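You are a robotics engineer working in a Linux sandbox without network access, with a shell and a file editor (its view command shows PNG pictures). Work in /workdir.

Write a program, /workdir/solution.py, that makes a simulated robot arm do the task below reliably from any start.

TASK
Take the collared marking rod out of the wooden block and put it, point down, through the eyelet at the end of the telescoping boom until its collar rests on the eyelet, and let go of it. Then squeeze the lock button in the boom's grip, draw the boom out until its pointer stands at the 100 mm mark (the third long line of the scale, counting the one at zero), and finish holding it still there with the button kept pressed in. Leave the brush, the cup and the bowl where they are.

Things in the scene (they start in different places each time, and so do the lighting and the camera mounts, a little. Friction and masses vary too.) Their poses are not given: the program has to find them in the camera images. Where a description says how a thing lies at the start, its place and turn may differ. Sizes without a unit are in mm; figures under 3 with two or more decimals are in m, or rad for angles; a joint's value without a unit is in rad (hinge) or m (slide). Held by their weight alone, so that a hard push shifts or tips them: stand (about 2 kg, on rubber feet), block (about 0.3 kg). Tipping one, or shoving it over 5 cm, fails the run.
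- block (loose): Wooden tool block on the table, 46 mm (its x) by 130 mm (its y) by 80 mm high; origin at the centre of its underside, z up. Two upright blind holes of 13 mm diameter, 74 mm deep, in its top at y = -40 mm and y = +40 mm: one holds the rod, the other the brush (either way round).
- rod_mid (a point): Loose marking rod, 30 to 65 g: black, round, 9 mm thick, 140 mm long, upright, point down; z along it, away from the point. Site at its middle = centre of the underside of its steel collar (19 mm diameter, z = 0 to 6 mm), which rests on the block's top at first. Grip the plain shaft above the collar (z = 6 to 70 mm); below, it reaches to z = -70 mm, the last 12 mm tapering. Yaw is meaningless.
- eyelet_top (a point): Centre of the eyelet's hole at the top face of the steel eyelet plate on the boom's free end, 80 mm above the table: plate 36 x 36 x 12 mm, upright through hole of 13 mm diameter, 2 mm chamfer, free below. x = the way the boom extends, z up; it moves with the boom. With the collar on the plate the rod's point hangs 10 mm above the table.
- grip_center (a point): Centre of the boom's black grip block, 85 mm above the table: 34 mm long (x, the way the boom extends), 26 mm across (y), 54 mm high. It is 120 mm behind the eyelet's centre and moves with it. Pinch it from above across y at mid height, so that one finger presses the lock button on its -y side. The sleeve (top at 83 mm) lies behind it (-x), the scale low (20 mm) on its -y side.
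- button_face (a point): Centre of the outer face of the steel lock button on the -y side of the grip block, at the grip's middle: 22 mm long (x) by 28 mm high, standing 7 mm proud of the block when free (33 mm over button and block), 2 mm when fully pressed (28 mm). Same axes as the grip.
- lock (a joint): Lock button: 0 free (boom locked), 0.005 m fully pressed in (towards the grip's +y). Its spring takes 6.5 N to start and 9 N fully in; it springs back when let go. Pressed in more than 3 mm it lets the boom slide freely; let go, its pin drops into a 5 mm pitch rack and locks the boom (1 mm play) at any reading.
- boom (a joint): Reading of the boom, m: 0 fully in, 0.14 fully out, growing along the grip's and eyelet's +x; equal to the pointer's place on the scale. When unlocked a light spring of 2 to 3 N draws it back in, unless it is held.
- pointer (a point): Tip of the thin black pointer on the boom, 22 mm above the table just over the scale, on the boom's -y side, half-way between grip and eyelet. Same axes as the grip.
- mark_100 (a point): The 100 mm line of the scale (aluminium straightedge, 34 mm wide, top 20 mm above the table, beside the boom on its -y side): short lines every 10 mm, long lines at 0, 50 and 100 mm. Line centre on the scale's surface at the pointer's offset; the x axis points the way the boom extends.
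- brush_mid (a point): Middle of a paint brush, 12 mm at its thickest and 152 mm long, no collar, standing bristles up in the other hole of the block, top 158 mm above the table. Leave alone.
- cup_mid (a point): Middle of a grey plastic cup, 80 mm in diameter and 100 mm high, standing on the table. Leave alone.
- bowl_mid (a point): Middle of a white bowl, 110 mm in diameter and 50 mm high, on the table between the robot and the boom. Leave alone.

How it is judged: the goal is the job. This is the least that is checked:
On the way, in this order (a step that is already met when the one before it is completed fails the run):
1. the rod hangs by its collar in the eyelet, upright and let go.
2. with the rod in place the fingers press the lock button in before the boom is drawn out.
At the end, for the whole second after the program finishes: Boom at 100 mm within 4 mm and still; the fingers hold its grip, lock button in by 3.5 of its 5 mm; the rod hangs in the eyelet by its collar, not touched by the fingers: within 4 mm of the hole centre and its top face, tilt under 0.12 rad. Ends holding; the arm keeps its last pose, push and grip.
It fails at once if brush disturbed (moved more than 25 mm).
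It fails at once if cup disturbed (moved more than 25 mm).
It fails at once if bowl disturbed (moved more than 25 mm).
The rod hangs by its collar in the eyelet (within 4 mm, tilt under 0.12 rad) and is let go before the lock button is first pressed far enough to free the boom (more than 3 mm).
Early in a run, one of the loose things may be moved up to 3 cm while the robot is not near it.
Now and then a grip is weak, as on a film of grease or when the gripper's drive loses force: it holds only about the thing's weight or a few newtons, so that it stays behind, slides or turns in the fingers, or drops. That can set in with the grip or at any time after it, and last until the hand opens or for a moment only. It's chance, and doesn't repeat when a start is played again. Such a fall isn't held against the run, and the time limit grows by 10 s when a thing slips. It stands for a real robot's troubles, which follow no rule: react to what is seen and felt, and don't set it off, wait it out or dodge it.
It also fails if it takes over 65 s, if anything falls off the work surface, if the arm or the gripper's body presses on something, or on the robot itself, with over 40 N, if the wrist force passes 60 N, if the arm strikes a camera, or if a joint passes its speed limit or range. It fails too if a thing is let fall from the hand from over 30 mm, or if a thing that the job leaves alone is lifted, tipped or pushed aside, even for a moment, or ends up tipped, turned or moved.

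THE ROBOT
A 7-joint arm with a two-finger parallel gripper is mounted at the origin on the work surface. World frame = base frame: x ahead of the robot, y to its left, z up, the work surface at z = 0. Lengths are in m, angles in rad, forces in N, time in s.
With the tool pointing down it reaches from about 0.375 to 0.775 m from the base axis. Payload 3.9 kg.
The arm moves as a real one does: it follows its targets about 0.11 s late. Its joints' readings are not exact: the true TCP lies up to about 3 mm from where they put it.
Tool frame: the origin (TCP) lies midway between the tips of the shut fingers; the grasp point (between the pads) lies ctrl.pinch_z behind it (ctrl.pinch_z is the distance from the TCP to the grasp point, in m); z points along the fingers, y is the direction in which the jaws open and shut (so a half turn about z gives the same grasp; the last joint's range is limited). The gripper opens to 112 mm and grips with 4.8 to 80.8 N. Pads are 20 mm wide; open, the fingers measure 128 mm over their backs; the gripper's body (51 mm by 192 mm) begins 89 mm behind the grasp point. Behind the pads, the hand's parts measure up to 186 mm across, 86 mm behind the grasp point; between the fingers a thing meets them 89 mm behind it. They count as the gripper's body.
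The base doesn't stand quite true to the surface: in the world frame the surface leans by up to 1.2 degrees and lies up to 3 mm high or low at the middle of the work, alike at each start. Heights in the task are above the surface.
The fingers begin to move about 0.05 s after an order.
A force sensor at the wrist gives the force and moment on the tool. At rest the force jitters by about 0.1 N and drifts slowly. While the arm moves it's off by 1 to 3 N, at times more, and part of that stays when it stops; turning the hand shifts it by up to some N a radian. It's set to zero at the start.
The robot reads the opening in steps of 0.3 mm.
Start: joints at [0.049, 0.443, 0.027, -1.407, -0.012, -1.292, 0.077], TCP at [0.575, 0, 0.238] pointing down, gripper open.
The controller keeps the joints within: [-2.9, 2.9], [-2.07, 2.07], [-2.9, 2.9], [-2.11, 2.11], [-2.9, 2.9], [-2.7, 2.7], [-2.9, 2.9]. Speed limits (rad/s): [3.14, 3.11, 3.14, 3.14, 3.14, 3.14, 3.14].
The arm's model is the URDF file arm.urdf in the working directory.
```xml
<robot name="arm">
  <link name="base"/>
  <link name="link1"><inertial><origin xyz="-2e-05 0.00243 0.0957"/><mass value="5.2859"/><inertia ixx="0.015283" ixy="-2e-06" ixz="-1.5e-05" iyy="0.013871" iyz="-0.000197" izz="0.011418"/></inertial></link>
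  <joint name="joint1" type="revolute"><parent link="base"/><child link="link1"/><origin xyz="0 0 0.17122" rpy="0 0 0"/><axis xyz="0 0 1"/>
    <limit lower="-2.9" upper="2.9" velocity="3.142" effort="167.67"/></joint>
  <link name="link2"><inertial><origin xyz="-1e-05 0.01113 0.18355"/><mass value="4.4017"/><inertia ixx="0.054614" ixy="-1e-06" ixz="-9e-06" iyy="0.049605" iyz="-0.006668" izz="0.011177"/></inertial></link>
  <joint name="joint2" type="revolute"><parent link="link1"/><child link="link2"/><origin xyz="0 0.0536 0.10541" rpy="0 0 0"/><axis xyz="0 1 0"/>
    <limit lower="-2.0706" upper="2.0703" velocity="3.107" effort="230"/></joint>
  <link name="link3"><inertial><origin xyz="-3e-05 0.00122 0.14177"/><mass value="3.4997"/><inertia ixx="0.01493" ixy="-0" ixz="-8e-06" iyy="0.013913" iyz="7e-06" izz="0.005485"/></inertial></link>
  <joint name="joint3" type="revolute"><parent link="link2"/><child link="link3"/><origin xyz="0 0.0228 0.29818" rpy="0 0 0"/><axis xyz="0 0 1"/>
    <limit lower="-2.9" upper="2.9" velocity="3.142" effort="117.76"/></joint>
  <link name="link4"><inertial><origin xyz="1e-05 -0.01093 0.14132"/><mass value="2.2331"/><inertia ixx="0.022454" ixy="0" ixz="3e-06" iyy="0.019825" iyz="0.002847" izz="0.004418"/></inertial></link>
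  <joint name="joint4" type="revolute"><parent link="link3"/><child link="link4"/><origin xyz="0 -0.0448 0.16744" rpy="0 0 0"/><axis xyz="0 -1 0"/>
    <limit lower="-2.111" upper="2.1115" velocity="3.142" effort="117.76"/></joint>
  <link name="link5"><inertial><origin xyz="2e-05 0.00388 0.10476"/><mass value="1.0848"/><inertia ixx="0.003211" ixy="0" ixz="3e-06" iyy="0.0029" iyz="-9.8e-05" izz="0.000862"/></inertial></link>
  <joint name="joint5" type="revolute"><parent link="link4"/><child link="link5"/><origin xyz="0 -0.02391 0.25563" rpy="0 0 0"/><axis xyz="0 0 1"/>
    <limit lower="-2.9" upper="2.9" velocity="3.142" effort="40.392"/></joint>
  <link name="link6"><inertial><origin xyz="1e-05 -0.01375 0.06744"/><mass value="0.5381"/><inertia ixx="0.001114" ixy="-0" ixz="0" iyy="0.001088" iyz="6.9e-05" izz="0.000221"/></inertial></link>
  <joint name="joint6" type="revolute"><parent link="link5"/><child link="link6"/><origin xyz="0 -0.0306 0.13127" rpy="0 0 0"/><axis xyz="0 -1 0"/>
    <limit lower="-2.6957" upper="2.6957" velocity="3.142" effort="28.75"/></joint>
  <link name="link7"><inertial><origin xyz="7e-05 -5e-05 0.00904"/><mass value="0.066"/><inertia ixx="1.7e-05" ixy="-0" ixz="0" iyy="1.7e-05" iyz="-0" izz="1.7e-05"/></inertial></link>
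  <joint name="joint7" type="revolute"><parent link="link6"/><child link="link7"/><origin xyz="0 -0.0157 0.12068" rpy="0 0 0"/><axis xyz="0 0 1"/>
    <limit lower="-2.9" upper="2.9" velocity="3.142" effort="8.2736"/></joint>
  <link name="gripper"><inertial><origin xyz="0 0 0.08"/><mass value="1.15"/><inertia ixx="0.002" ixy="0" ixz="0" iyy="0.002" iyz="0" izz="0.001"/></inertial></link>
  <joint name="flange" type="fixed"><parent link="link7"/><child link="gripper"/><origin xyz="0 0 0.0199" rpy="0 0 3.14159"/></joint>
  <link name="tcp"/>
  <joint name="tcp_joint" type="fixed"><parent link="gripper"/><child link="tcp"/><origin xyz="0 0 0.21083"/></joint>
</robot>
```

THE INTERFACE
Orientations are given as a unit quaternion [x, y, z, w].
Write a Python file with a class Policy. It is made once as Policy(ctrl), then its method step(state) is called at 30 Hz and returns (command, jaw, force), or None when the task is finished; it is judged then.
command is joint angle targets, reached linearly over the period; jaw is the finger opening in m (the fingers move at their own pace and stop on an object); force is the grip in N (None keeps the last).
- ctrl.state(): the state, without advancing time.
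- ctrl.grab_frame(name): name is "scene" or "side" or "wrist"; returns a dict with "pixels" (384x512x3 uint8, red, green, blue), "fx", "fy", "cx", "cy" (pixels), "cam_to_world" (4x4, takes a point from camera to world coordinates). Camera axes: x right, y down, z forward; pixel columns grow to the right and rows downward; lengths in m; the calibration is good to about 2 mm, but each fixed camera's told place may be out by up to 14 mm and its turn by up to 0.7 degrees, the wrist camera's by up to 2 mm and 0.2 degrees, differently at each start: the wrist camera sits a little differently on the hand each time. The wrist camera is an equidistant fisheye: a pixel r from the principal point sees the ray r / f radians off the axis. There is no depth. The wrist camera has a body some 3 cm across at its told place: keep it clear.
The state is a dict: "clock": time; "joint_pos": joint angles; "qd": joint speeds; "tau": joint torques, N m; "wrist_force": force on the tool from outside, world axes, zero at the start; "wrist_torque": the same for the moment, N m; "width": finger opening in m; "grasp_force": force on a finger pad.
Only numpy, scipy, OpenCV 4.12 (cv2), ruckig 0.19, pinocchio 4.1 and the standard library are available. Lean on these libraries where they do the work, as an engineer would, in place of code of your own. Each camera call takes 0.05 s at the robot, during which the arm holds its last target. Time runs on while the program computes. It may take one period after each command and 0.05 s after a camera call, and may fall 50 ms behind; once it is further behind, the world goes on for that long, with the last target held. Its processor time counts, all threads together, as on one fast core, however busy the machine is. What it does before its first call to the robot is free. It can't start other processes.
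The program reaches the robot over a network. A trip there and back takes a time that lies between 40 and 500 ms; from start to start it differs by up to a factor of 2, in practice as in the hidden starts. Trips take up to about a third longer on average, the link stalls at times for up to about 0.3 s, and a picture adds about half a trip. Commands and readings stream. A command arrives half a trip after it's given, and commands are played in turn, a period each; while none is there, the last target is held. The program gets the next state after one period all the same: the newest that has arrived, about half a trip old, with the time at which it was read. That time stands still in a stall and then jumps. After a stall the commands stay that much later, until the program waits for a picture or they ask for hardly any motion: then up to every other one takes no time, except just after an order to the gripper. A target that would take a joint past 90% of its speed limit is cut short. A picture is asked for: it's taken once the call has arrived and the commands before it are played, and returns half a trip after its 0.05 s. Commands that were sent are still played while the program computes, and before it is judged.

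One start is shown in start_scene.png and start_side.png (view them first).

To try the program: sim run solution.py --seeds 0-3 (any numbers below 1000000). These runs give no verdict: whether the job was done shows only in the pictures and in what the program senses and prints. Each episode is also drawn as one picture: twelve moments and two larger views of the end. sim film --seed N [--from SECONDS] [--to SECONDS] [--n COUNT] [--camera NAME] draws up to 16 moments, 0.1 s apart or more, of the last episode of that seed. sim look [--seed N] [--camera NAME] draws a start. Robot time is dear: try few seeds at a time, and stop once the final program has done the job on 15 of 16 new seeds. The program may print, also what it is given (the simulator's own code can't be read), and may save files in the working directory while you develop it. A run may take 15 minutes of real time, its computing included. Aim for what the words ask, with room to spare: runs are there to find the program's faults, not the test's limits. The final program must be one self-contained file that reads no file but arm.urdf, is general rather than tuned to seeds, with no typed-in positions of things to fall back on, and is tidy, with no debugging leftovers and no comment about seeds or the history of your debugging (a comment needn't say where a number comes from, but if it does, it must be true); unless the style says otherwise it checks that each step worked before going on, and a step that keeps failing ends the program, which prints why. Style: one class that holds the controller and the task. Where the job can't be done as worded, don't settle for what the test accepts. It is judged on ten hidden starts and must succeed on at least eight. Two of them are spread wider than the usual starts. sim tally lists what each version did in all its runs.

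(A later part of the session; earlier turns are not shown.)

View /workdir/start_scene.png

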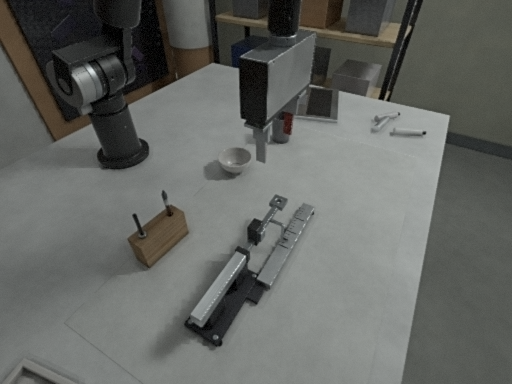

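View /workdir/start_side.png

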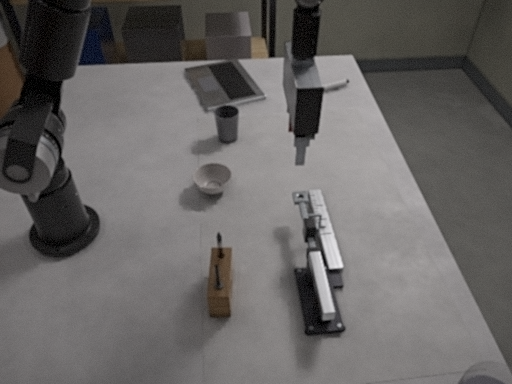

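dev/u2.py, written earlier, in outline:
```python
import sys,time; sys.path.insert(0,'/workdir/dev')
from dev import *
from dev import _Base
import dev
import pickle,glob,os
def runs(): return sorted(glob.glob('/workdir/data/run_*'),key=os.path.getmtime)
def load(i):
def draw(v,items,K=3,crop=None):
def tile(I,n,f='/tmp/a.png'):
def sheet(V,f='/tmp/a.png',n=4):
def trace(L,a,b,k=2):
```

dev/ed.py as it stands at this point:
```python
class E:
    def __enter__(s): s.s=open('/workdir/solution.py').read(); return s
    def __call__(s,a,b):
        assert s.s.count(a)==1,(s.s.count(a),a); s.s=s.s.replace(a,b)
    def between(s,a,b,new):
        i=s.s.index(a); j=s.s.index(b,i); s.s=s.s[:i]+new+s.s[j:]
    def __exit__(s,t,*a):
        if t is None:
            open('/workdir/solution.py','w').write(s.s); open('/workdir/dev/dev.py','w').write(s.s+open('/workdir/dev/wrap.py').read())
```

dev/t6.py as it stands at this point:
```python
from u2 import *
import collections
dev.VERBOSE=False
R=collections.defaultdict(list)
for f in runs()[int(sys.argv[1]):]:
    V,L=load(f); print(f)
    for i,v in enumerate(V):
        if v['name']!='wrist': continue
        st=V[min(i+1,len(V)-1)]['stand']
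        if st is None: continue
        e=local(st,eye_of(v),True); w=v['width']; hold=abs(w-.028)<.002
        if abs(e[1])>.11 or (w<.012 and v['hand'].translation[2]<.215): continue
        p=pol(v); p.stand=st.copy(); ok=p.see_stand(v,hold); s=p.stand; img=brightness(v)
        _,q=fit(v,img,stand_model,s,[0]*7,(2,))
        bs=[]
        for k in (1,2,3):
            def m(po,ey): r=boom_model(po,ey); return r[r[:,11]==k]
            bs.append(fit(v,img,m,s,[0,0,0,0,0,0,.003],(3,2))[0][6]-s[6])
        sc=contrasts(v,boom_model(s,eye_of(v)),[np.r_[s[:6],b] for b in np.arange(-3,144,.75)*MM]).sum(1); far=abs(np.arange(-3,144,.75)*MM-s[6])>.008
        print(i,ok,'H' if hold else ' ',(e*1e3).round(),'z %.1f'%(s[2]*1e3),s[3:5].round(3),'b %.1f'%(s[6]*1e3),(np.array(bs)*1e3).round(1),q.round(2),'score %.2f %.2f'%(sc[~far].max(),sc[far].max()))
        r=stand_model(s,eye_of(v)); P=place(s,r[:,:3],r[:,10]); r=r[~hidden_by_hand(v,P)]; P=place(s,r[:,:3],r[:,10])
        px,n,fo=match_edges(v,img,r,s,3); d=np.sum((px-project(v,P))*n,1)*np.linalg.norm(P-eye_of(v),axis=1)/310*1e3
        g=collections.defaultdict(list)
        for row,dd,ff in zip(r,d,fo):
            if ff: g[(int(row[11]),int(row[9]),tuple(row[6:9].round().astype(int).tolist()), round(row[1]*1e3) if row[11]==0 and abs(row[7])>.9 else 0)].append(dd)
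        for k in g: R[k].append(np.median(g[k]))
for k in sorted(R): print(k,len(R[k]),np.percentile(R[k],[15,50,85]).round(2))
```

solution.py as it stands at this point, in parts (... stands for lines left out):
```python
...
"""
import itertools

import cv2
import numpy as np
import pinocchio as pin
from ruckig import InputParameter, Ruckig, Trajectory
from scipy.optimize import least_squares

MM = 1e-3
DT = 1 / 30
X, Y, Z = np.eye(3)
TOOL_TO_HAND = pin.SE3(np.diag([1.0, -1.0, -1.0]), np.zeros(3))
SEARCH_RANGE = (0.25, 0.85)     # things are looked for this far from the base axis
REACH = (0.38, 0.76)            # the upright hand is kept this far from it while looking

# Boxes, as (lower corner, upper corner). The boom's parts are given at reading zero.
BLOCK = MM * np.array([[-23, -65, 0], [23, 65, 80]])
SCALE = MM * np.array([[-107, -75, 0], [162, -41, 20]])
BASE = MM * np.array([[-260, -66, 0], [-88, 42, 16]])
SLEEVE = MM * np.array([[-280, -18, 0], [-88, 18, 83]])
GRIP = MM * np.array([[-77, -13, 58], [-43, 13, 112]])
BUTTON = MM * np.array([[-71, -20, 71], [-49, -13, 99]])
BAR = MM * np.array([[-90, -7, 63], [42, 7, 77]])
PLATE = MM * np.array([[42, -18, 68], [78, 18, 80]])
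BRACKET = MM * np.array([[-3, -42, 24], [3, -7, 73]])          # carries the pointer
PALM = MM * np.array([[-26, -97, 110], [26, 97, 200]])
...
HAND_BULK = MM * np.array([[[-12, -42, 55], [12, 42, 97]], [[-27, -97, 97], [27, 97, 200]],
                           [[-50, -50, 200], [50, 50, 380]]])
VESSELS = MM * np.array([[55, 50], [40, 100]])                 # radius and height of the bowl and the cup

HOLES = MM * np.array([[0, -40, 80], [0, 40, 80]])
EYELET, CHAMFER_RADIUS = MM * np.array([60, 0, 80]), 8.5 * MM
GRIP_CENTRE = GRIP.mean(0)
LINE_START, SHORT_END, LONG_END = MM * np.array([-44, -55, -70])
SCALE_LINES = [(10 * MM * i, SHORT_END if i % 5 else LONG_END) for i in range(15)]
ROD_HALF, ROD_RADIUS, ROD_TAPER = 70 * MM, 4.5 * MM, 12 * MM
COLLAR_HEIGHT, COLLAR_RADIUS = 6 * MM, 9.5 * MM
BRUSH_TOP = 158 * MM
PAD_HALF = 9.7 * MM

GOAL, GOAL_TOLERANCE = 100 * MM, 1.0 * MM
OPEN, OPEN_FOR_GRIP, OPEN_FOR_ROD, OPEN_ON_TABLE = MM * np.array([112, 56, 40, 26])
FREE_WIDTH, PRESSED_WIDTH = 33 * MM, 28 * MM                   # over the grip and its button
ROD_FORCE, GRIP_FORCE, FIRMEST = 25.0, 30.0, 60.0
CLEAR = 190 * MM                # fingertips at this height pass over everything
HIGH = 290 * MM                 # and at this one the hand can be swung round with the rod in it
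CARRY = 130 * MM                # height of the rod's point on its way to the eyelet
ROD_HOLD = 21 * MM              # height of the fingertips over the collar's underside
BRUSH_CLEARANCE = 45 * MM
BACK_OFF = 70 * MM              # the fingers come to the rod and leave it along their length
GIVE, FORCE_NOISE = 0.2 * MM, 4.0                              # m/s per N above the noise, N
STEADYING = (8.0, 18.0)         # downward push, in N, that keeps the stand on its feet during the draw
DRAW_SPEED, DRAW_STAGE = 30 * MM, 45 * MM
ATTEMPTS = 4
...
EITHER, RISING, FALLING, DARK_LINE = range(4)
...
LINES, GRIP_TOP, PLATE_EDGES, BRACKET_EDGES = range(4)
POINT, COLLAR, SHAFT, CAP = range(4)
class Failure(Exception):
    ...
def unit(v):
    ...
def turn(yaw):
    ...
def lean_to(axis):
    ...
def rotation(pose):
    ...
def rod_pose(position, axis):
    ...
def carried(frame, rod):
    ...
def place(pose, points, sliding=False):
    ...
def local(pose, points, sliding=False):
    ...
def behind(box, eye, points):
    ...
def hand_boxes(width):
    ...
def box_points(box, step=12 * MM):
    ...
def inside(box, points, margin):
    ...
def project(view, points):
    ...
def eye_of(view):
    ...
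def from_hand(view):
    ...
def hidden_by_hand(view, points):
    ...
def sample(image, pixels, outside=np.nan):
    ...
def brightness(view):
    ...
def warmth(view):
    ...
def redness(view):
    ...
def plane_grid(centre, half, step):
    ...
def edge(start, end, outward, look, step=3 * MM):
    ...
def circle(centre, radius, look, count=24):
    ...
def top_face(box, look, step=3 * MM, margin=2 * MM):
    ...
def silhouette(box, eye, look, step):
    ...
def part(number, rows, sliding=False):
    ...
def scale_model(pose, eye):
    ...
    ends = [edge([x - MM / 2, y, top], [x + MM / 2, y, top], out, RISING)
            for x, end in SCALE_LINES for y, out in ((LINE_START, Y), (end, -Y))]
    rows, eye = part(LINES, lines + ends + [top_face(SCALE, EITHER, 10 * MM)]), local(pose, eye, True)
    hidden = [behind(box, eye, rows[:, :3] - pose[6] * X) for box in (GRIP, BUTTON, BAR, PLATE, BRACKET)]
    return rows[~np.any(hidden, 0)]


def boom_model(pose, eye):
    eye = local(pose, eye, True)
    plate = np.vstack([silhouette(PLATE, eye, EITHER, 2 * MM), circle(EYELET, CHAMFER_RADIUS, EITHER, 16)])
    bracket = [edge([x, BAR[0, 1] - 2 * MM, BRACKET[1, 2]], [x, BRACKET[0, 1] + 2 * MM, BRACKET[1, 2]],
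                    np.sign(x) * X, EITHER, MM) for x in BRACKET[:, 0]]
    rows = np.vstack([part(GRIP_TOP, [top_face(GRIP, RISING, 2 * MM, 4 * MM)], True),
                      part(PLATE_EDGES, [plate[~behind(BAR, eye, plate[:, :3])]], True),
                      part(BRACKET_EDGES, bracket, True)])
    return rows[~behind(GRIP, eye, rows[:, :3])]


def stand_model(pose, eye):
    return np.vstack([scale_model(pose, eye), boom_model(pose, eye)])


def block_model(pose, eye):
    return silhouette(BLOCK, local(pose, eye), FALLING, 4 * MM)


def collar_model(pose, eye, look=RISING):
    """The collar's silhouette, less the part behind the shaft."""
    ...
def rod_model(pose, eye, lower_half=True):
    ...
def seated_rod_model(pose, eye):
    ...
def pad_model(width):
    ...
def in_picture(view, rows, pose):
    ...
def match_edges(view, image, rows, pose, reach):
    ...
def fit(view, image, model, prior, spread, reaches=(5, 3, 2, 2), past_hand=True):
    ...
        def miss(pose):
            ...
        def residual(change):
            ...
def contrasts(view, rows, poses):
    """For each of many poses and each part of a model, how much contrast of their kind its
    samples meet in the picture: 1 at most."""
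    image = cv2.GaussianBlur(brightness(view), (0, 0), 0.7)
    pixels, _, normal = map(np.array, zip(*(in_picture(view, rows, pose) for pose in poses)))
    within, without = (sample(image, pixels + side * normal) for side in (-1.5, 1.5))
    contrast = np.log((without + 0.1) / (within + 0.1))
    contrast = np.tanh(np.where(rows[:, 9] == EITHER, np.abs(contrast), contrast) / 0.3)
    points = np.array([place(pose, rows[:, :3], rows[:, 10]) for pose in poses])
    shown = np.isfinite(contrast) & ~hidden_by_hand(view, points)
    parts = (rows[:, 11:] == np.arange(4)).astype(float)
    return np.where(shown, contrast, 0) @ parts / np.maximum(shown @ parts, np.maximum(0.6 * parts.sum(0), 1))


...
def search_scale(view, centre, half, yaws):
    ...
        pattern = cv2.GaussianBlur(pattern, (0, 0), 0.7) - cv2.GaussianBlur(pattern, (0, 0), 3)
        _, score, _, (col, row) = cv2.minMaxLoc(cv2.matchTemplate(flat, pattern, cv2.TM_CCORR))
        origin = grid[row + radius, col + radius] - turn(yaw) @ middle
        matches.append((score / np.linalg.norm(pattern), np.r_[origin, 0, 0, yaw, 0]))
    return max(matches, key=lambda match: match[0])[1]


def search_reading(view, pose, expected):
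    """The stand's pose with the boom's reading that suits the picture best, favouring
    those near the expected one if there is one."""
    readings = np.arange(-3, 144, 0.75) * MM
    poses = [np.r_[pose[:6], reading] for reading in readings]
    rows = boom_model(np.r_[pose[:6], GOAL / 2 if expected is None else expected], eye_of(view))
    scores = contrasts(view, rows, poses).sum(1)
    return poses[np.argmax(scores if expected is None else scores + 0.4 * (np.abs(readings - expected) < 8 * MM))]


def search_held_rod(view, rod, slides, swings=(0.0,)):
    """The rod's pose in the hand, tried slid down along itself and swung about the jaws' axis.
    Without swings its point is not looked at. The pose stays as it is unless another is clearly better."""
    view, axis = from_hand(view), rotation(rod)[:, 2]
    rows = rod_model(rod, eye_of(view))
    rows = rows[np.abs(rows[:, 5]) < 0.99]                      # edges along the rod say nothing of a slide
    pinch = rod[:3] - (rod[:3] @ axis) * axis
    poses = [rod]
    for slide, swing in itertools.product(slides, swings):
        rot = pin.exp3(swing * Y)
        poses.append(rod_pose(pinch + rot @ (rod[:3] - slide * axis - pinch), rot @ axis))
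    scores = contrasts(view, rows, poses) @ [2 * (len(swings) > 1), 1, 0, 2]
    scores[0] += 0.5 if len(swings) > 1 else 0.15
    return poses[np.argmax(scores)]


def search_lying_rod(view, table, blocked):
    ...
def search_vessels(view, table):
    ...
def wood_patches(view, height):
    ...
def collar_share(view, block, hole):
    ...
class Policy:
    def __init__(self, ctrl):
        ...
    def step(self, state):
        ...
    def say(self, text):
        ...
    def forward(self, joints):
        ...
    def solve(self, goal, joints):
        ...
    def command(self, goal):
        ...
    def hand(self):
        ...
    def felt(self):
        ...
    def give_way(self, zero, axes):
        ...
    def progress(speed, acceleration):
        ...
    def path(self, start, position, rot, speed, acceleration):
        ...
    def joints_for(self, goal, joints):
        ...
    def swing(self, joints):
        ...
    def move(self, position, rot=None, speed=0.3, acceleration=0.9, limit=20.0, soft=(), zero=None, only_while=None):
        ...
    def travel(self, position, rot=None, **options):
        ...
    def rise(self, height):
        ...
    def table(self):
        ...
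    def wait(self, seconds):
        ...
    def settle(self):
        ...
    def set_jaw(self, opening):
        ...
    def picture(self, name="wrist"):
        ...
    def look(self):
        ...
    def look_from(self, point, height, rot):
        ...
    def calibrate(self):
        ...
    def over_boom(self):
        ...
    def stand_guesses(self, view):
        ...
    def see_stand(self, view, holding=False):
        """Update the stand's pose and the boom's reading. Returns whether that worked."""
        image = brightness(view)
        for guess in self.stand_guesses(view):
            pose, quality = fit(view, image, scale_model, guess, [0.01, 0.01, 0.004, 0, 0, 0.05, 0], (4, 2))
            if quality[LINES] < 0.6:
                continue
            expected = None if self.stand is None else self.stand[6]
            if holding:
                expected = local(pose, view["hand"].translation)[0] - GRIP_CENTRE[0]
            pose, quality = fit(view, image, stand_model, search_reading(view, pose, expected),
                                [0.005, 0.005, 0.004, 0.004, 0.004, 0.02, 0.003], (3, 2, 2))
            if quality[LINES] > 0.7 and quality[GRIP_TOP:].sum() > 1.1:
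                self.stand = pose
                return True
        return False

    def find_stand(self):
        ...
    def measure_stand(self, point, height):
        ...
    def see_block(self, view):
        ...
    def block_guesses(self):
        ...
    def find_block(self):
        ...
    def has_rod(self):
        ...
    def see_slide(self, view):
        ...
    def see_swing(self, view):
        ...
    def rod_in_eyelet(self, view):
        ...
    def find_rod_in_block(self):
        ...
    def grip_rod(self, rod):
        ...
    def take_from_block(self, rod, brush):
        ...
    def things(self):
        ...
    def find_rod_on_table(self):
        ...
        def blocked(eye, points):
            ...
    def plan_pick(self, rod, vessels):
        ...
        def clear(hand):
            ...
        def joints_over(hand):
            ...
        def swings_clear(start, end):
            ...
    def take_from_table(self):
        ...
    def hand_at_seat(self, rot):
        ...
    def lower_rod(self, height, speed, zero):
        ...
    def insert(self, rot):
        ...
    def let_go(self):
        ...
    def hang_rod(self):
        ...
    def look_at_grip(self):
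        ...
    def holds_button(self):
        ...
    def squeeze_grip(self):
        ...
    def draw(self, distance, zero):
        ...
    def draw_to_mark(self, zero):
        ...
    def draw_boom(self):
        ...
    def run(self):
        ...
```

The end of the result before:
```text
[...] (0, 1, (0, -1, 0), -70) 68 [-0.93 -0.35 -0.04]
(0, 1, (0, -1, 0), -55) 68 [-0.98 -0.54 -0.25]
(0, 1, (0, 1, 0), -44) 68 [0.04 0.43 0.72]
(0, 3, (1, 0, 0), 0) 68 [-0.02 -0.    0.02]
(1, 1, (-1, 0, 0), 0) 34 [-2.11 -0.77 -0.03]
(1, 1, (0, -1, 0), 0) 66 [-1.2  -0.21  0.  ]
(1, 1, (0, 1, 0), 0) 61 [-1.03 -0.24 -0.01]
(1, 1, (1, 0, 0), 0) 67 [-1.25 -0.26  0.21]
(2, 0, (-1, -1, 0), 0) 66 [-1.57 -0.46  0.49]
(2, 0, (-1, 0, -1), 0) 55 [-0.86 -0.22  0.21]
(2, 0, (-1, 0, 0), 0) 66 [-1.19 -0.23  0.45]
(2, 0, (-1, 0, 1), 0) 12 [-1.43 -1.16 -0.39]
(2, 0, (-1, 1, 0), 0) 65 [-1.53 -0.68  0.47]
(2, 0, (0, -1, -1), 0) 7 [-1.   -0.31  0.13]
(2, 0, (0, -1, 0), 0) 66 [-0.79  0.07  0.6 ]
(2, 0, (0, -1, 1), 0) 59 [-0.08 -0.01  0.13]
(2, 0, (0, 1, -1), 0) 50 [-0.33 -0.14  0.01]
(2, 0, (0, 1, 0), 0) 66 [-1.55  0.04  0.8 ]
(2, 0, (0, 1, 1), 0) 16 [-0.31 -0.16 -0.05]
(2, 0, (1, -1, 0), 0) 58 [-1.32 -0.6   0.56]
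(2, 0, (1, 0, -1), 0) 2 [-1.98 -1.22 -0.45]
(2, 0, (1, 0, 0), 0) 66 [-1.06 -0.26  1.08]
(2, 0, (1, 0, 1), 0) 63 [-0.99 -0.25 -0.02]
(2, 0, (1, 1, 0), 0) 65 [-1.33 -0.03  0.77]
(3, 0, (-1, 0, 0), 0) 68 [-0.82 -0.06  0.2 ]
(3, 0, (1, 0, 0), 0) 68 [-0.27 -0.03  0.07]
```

```bash
cd /workdir; python - <<'EOF'
import sys; sys.path.insert(0,'dev')
from u2 import *
V,L=load('data/run_217479652.pkl'); v=V[15]; s=v['stand']; print(s)
s,q=fit(v,brightness(v),scale_model,s,[0.01, 0.01, 0.004, 0, 0, 0.05, 0], (4, 2)); print(s)
B=np.arange(93,110,.75)*MM
for b,c in zip(B,contrasts(v,boom_model(s,eye_of(v)),[np.r_[s[:6],b] for b in B])): print(round(b*1e3,1),c.round(2),c.sum().round(2))
im=np.clip((v['rgb'][...,::-1]-90)*2.2+128,0,255).astype('u1')
cv2.imwrite('/tmp/a.png',cv2.resize(im[:285,240:390],None,fx=4,fy=4,interpolation=cv2.INTER_CUBIC))
EOF
```

View /tmp/a.png

```text
[ 0.6398 -0.0854  0.0037  0.0028  0.012   1.4073  0.1   ]
[ 0.6393 -0.0852  0.0043  0.0028  0.012   1.406   0.1   ]
93.0 [ 0.   -0.04  0.32  0.21] 0.48
93.8 [ 0.   -0.04  0.32  0.12] 0.4
94.5 [0.   0.01 0.32 0.11] 0.44
95.2 [0.   0.01 0.3  0.17] 0.48
96.0 [0.   0.07 0.33 0.2 ] 0.6
96.8 [0.   0.11 0.34 0.22] 0.67
97.5 [0.   0.09 0.35 0.16] 0.6
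98.2 [0.   0.11 0.38 0.15] 0.65
99.0 [0.   0.17 0.42 0.17] 0.75
99.8 [0.   0.29 0.39 0.11] 0.78
100.5 [0.   0.29 0.4  0.25] 0.93
101.2 [0.   0.1  0.41 0.34] 0.85
102.0 [0.   0.11 0.42 0.31] 0.85
102.8 [0.   0.22 0.39 0.2 ] 0.8
103.5 [0.   0.24 0.37 0.07] 0.67
104.2 [0.   0.18 0.38 0.07] 0.63
105.0 [0.   0.17 0.36 0.08] 0.61
105.8 [0.   0.2  0.34 0.13] 0.67
106.5 [0.   0.18 0.36 0.35] 0.89
107.2 [0.   0.29 0.35 0.29] 0.93
108.0 [0.   0.32 0.34 0.31] 0.97
108.8 [0.   0.27 0.36 0.25] 0.88
109.5 [0.   0.19 0.36 0.05] 0.6
```

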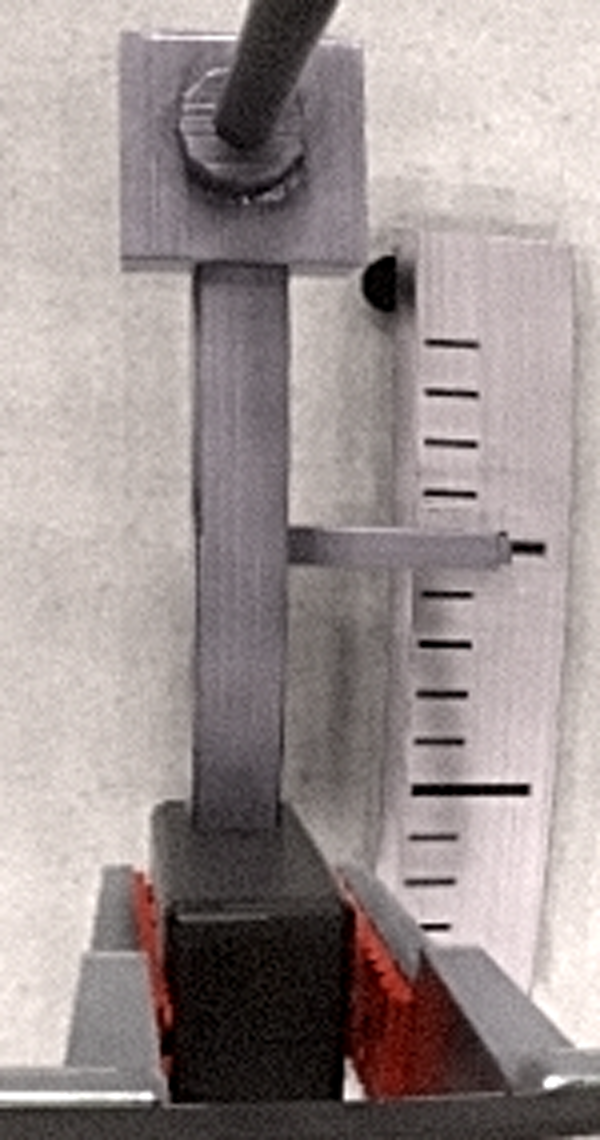

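```bash
cd /workdir/dev; python - <<'EOF'
from ed import E
with E() as e:
    e("[[-107, -75, 0], [162, -41, 20]]","[[-107, -75.2, 0], [162.6, -41.2, 20]]")
    e("[-44, -55, -70]","[-43.5, -54.5, -69.5]")
    e("from scipy.optimize","from scipy.ndimage import maximum_filter1d, uniform_filter1d\nfrom scipy.optimize")
    e.between("def boom_model","def stand_model",'''def boom_model(pose, eye):
    eye = local(pose, eye, True)
    grip = top_face(GRIP - 0.4 * MM * np.array([[-1], [1]]), RISING, 2 * MM, 4 * MM)      # its edges are rounded
    plate = np.vstack([silhouette(PLATE, eye, EITHER, 2 * MM), circle(EYELET, CHAMFER_RADIUS, EITHER, 12)])
    # The bracket is used only as far out as the scale's lines are not behind it.
    height = BRACKET[1, 2]
    end = LINE_START + 2 * MM + (eye[1] - LINE_START) * (height - SCALE[1, 2]) / (eye[2] - SCALE[1, 2])
    end = np.clip(end, BRACKET[0, 1], BAR[0, 1] - 6 * MM)
    bracket = [edge([x, BAR[0, 1] - 2 * MM, height], [x, end, height], np.sign(x) * X, EITHER, 0.7 * MM)
               for x in BRACKET[:, 0]]
    rows = np.vstack([part(GRIP_TOP, [grip], True), part(BRACKET_EDGES, bracket, True),
                      part(PLATE_EDGES, [plate[~behind(BAR, eye, plate[:, :3])]], True)])
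    return rows[~behind(GRIP, eye, rows[:, :3])]


''')
    e('''    contrast = np.log((without + 0.1) / (within + 0.1))
    contrast = np.tanh(np.where(rows[:, 9] == EITHER, np.abs(contrast), contrast) / 0.3)
    points = np.array([place(pose, rows[:, :3], rows[:, 10]) for pose in poses])
    shown = np.isfinite(contrast) & ~hidden_by_hand(view, points)
    parts = (rows[:, 11:] == np.arange(4)).astype(float)
    return np.where(shown, contrast, 0) @ parts / np''','''    points = np.array([place(pose, rows[:, :3], rows[:, 10]) for pose in poses])
    shown = np.isfinite(within + without) & ~hidden_by_hand(view, points)
    contrast = np.where(shown, np.tanh(np.log((without + 0.1) / (within + 0.1)) / 0.25), 0)
    contrast = np.where(rows[:, 9] == EITHER, np.abs(uniform_filter1d(contrast, 5, axis=1)), contrast)
    parts = (rows[:, 11:] == np.arange(4)).astype(float)
    return contrast @ parts / np''')
    e.between("def search_reading","def search_held_rod",'''def reading_scores(view, poses):
    """How well each pose's boom suits the picture, by the edges that lie across the boom."""
    rows = boom_model(poses[len(poses) // 2], eye_of(view))
    return contrasts(view, rows[np.abs(rows[:, 3]) < 0.9], poses).sum(1)


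def search_readings(view, pose):
    """The boom's three likeliest readings."""
    readings = np.arange(-3, 144, 0.75) * MM
    scores = reading_scores(view, [np.r_[pose[:6], reading] for reading in readings])
    return readings[np.argsort(-scores * (scores == maximum_filter1d(scores, 7)))[:3]]


''')
    e.between("            expected = None if self.stand","                self.stand = pose",'''            expected = [] if self.stand is None else [self.stand[6]]
            if holding:
                expected = [local(pose, view["hand"].translation)[0] - GRIP_CENTRE[0]]
            fits = []
            for reading in (*expected, *search_readings(view, pose)):
                if all(abs(reading - other[6]) > 1.5 * MM for _, other, _ in fits):
                    found, quality = fit(view, image, stand_model, np.r_[pose[:6], reading],
                                         [0.005, 0.005, 0.004, 0.004, 0.004, 0.02, 0.003], (3, 2, 2))
                    likely = any(abs(found[6] - reading) < 4 * MM for reading in expected)
                    score = reading_scores(view, [found])[0] + 0.5 * quality[GRIP_TOP:].sum() + 0.3 * likely
                    fits.append((score, found, quality))
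            _, pose, quality = max(fits, key=lambda entry: entry[0])
            if quality[LINES] > 0.65 and quality[GRIP_TOP:].sum() > 1.1:
''')
s=open('t6.py').read()
s=s.replace("sc=contrasts(v,boom_model(s,eye_of(v)),[np.r_[s[:6],b] for b in np.arange(-3,144,.75)*MM]).sum(1)","sc=reading_scores(v,[np.r_[s[:6],b] for b in np.arange(-3,144,.75)*MM])").replace("ok=p.see_stand(v,hold)","t0=time.process_time(); ok=p.see_stand(v,hold); t0=time.process_time()-t0").replace("print(i,ok,","print(i,ok,'%.2fs'%t0,").replace("for k in sorted(R)","for k in []")
open('t6.py','w').write(s)
EOF
cd ..; python dev/t6.py 0
```

```text
/workdir/data/run_2163321.pkl
0 True 0.40s   [-29. -51. 425.] z 4.1 [0.003 0.006] b 49.4 [ 0.2  0.  -0.1] [0.95 1.   0.9  1.  ] score 2.44 0.72
5 True 0.36s   [ 73.  87. 409.] z 2.3 [-0.01  -0.004] b 49.1 [ 0.3 -0.1  0. ] [0.93 0.59 0.99 1.  ] score 1.62 0.79
8 True 0.38s   [ 27.  19. 355.] z 3.4 [-0.006 -0.002] b 49.2 [ 0.2  0.  -0.1] [0.98 1.   0.86 0.97] score 2.14 0.50
9 True 0.38s   [ 12.  19. 263.] z 4.0 [-0.007  0.002] b 48.9 [ 0.6 -0.1  0. ] [0.94 0.78 0.75 0.96] score 1.66 0.92
10 True 0.37s H [  1.  23. 260.] z 4.3 [-0.01   0.002] b 46.8 [ 0.7 -0.1  0. ] [0.96 0.44 0.75 0.94] score 1.71 0.92
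11 True 0.37s H [  1.  22. 261.] z 4.8 [-0.012  0.003] b 76.0 [ 0.5 -0.1 -0. ] [0.96 0.54 0.78 0.94] score 1.75 0.59
12 True 0.36s H [ 13.  23. 261.] z 4.9 [-0.012  0.002] b 87.4 [ 0.3 -0.  -0. ] [0.95 0.62 0.74 0.94] score 1.80 0.59
/workdir/data/run_216872648.pkl
1 True 0.39s   [  6. -38. 426.] z 1.6 [0.    0.007] b 19.2 [ 0.2  0.1 -0.1] [0.91 1.   0.93 0.98] score 2.53 1.00
7 True 0.36s   [ 58.  41. 410.] z 2.4 [0.002 0.003] b 19.7 [1.8 0.  0. ] [0.92 0.44 0.76 0.86] score 1.69 0.96
9 True 0.37s   [ 15.  16. 368.] z 1.6 [-0.001 -0.002] b 19.0 [ 0.9  0.1 -0. ] [0.92 0.85 0.97 0.98] score 2.19 1.05
/workdir/data/run_216872652.pkl
1 True 0.44s   [ 75.  -4. 426.] z 1.3 [0.001 0.009] b 28.1 [-1.3 -0.1  0. ] [0.99 0.65 0.85 1.  ] score 1.35 0.51
9 True 0.38s   [ 14.  18. 370.] z 0.8 [-0.009  0.007] b 28.1 [ 0.2  1.  -0.2] [0.94 1.   0.71 0.86] score 1.64 0.62
10 True 0.37s H [ 14.  24. 258.] z 3.3 [0.004 0.01 ] b 27.4 [-1.4  0.1 -0. ] [0.93 0.48 0.59 0.9 ] score 0.93 0.37
11 True 0.37s H [ 13.  25. 257.] z 4.1 [0.001 0.008] b 104.1 [ 1.3  0.2 -0.1] [0.71 0.6  0.71 0.72] score 0.99 0.76
12 True 0.36s H [  9.  23. 259.] z 4.3 [-0.003  0.006] b 92.0 [-0.7  0.4  0.1] [0.86 0.6  0.7  0.82] score 0.88 0.69
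13 True 0.39s H [ 12.  22. 258.] z 3.1 [-0.004  0.001] b 98.6 [ 0.8  0.1 -0.1] [0.88 0.56 0.83 0.6 ] score 0.93 0.68
14 True 0.40s H [ 13.  22. 259.] z 2.2 [-0.     0.001] b 102.6 [ 0.7  0.1 -0.1] [0.86 0.65 0.77 0.7 ] score 1.02 0.74
15 True 0.39s H [ 13.  22. 259.] z 2.5 [0.002 0.002] b 102.0 [-1.4  0.7 -0. ] [0.89 0.56 0.65 0.56] score 1.07 0.72
/workdir/data/run_216872660.pkl
1 True 0.39s   [ 45. -24. 426.] z 1.4 [-0.012  0.002] b 33.3 [ 0.3 -0.2 -0.1] [0.93 0.88 0.84 0.83] score 1.65 0.51
7 True 0.36s   [ 79.  89. 401.] z 5.8 [-0.001  0.   ] b 34.0 [-0.5  0.4  1.3] [0.89 0.64 0.83 0.66] score 1.25 0.60
9 True 0.40s   [ 13.  16. 367.] z 4.8 [-0.004 -0.001] b 34.8 [ 0.1 -0.  -1. ] [0.92 1.   0.86 0.62] score 1.66 0.47
10 True 0.38s H [ 14.  22. 262.] z 5.2 [0.006 0.002] b 32.5 [-1.6  0.3  0.2] [0.86 0.72 0.71 0.76] score 1.23 0.64
11 True 0.27s H [ 14.  22. 262.] z 5.4 [-0.008 -0.006] b 98.0 [ 0.8 -0.  -0.3] [0.93 0.56 0.74 0.75] score 1.18 0.58
12 True 0.29s H [ 14.  22. 262.] z 5.8 [-0.005 -0.002] b 101.8 [-0.5  0.1 -0. ] [0.89 0.68 0.75 0.72] score 1.42 0.71
13 True 0.28s H [ 14.  22. 262.] z 5.3 [-0.009 -0.004] b 102.3 [ 0.6 -0.1 -0. ] [0.92 0.65 0.77 0.81] score 1.08 0.79
/workdir/data/run_216872647.pkl
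1 True 0.36s   [-83. -18. 426.] z 1.0 [0.014 0.001] b 55.6 [-0.3 -0.3  0.1] [0.99 0.95 0.84 0.68] score 1.73 0.94
7 True 0.32s   [ 57.  82. 401.] z 4.5 [ 0.001 -0.002] b 53.3 [-1.   0.1  0. ] [0.85 0.73 0.82 0.81] score 1.43 0.71
9 True 0.25s   [ 16.  13. 367.] z 4.0 [-0.001 -0.002] b 54.9 [ 0.  -0.1 -1.4] [0.95 1.   0.77 0.48] score 1.55 0.67
10 True 0.32s H [ 15.  23. 262.] z 4.7 [ 0.001 -0.003] b 52.3 [-1.4  0.4 -0.1] [0.89 0.8  0.8  0.6 ] score 1.18 0.42
11 True 0.27s H [ 14.  24. 262.] z 4.2 [-0.008 -0.002] b 57.6 [ 0.6 -0.1  0. ] [0.93 0.68 0.84 0.66] score 1.23 0.59
12 True 0.34s H [ 14.  24. 262.] z 4.5 [-0.008 -0.005] b 102.3 [ 0.5 -0.1 -0. ] [0.91 0.82 0.75 0.74] score 1.23 0.86
13 True 0.45s H [ 14.  24. 262.] z 3.7 [-0.006 -0.006] b 102.5 [ 0.2 -0.1 -0.1] [0.89 0.86 0.77 0.74] score 1.24 0.86
14 True 0.26s   [ 20.  14. 366.] z 4.7 [-0.002 -0.002] b 98.2 [-0.3 -0.1  0.1] [0.97 0.75 0.81 0.61] score 1.62 0.72
15 True 0.26s H [ 12.  22. 263.] z 4.2 [-0.011 -0.003] b 97.5 [ 0.1 -0.1  0. ] [0.87 0.91 0.78 0.67] score 1.35 0.77
16 True 0.27s H [ 12.  22. 263.] z 4.3 [-0.011 -0.003] b 97.5 [ 0.1 -0.1 -0. ] [0.89 0.91 0.81 0.63] score 1.31 0.80
17 True 0.28s H [ 12.  24. 262.] z 6.1 [-0.004  0.001] b 99.2 [ 0.  -0.1 -1.1] [0.9  0.86 0.8  0.54] score 1.20 0.76
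18 True 0.27s H [ 13.  24. 262.] z 6.7 [ 0.001 -0.002] b 101.4 [ 0.1 -0.  -0.6] [0.89 0.86 0.81 0.78] score 1.21 0.95
19 True 0.26s H [ 13.  24. 263.] z 6.9 [-0.001 -0.002] b 101.2 [ 0.1  0.  -0.5] [0.88 0.89 0.83 0.7 ] score 1.20 0.94
20 True 0.27s H [ 11.  24. 262.] z 7.1 [-0.002 -0.001] b 101.6 [ 0.2 -0.  -0.6] [0.9  0.86 0.75 0.68] score 1.30 0.86
21 True 0.29s H [ 11.  24. 262.] z 7.0 [-0.003 -0.001] b 101.6 [ 0.2 -0.  -0.9] [0.92 0.83 0.77 0.62] score 1.27 0.85
/workdir/data/run_217479318.pkl
1 True 0.27s   [ 48. -23. 424.] z 1.6 [-0.007  0.004] b 33.4 [ 0.7 -0.1  0. ] [0.94 0.82 0.8  0.87] score 1.61 0.52
7 True 0.24s   [ 97.  89. 409.] z 4.3 [-0.006  0.002] b 32.9 [-0.  -0.3  0. ] [0.91 0.06 0.8  0.57] score 0.93 0.60
11 True 0.36s   [ 14.  15. 366.] z 3.2 [-0.008 -0.003] b 33.5 [ 0.2  0.7 -0.4] [0.89 1.   0.84 0.77] score 1.63 0.49
12 True 0.30s H [ 12.  22. 262.] z 4.9 [ 0.002 -0.003] b 32.2 [-1.6 -0.   1.1] [0.85 0.84 0.58 0.63] score 1.23 0.63
13 True 0.30s H [ 10.  22. 263.] z 5.7 [-0.008 -0.004] b 75.6 [-1.6 -0.2  0. ] [0.92 0.84 0.72 0.54] score 1.29 0.62
14 True 0.28s H [108.  23. 262.] z 5.5 [-0.014 -0.006] b 100.2 [ 0.3 -0.  -0.1] [0.89 0.88 0.74 0.77] score 1.28 0.86
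15 True 0.41s   [ 13.  15. 365.] z 5.5 [-0.011 -0.   ] b 97.9 [ 0.3  0.  -0.1] [0.95 0.95 0.   0.82] score 1.33 0.51
/workdir/data/run_217479638.pkl
1 True 0.34s   [  6. -38. 426.] z 1.6 [0.    0.007] b 19.2 [ 0.2  0.1 -0.1] [0.91 1.   0.93 0.98] score 2.53 1.00
7 True 0.37s   [ 78.  41. 412.] z 1.9 [0.002 0.002] b 19.7 [ 0.  -0.1  0.2] [0.92 0.2  0.74 0.78] score 1.52 0.96
11 True 0.29s   [ 15.  15. 367.] z 1.2 [ 0.001 -0.002] b 19.6 [ 0.2  0.4 -0.2] [0.91 1.   0.86 0.68] score 2.05 0.84
12 True 0.30s H [ 11.  23. 261.] z 1.9 [ 0.007 -0.003] b 18.0 [-0.5 -0.   0. ] [0.85 0.79 0.83 0.96] score 1.32 0.45
13 True 0.40s H [ 11.  24. 260.] z 2.5 [-0.001 -0.004] b 61.6 [-0.6 -0.1  0.1] [0.9  0.61 0.84 0.96] score 1.28 0.54
14 True 0.43s H [ 11.  24. 261.] z 2.0 [-0.001 -0.006] b 100.0 [-0.9  0.  -0. ] [0.91 0.58 0.78 0.68] score 1.21 0.78
15 True 0.43s H [ 11.  24. 261.] z 2.0 [-0.002 -0.006] b 100.0 [-1.  0. -0.] [0.9  0.58 0.8  0.76] score 1.26 0.76
/workdir/data/run_217479449.pkl
1 True 0.53s   [-83. -18. 426.] z 1.0 [0.014 0.001] b 55.6 [-0.3 -0.3  0.1] [0.99 0.95 0.84 0.69] score 1.73 0.94
7 True 0.39s   [ 77.  83. 406.] z 5.0 [0.004 0.003] b 53.6 [-0.6 -0.   0.1] [0.88 0.65 0.78 0.64] score 1.34 0.66
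11 True 0.40s   [ 19.  15. 365.] z 4.7 [ 0.009 -0.002] b 54.1 [-0.3  1.1  0. ] [0.93 0.78 0.71 0.86] score 1.57 0.84
12 True 0.44s H [ 13.  22. 264.] z 4.3 [ 0.002 -0.002] b 53.1 [ 1.5  0.3 -0.1] [0.86 0.74 0.84 0.88] score 1.21 0.78
13 True 0.42s H [ 13.  23. 264.] z 4.5 [ 0.    -0.003] b 97.5 [-0.   0.4 -0.1] [0.89 0.74 0.78 0.88] score 1.17 0.77
14 True 0.41s H [109.  23. 264.] z 3.5 [-0.003 -0.004] b 101.7 [ 0.  -0.1 -1.1] [0.88 0.89 0.78 0.63] score 1.25 0.95
15 True 0.49s   [ 18.  15. 365.] z 4.9 [ 0.006 -0.   ] b 100.1 [-0.3  0.   0. ] [0.92 0.9  0.   0.71] score 1.24 0.53
/workdir/data/run_217479652.pkl
1 True 0.47s   [ 75.  -4. 426.] z 1.3 [0.001 0.009] b 28.1 [-1.3 -0.1  0. ] [0.99 0.65 0.85 1.  ] score 1.35 0.51
7 True 0.39s   [ 92.  91. 406.] z 1.2 [0.004 0.008] b 29.9 [ 3.2 -1.7  0. ] [0.88 0.11 0.71 0.89] score 0.57 0.49
11 True 0.41s   [ 16.  17. 368.] z 1.0 [-0.005  0.006] b 28.4 [ 0.2  0.8 -0. ] [0.95 0.98 0.86 1.  ] score 1.82 0.59
12 True 0.38s H [ 13.  23. 259.] z 3.8 [0.005 0.015] b 28.2 [-1.   0.2  0.4] [0.93 0.27 0.59 0.7 ] score 0.93 0.39
13 True 0.43s H [ 12.  24. 259.] z 3.1 [-0.005  0.006] b 72.4 [0.8 0.  0. ] [0.88 0.6  0.75 0.62] score 0.89 0.43
14 True 0.25s H [ 12.  24. 259.] z 3.0 [-0.003  0.004] b 100.8 [-1.6  0.8  0.6] [0.89 0.56 0.57 0.52] score 0.88 0.72
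15 True 0.27s H [ 12.  24. 259.] z 3.2 [-0.002  0.004] b 100.8 [-1.4  0.6  0.5] [0.88 0.56 0.62 0.64] score 0.89 0.70
```

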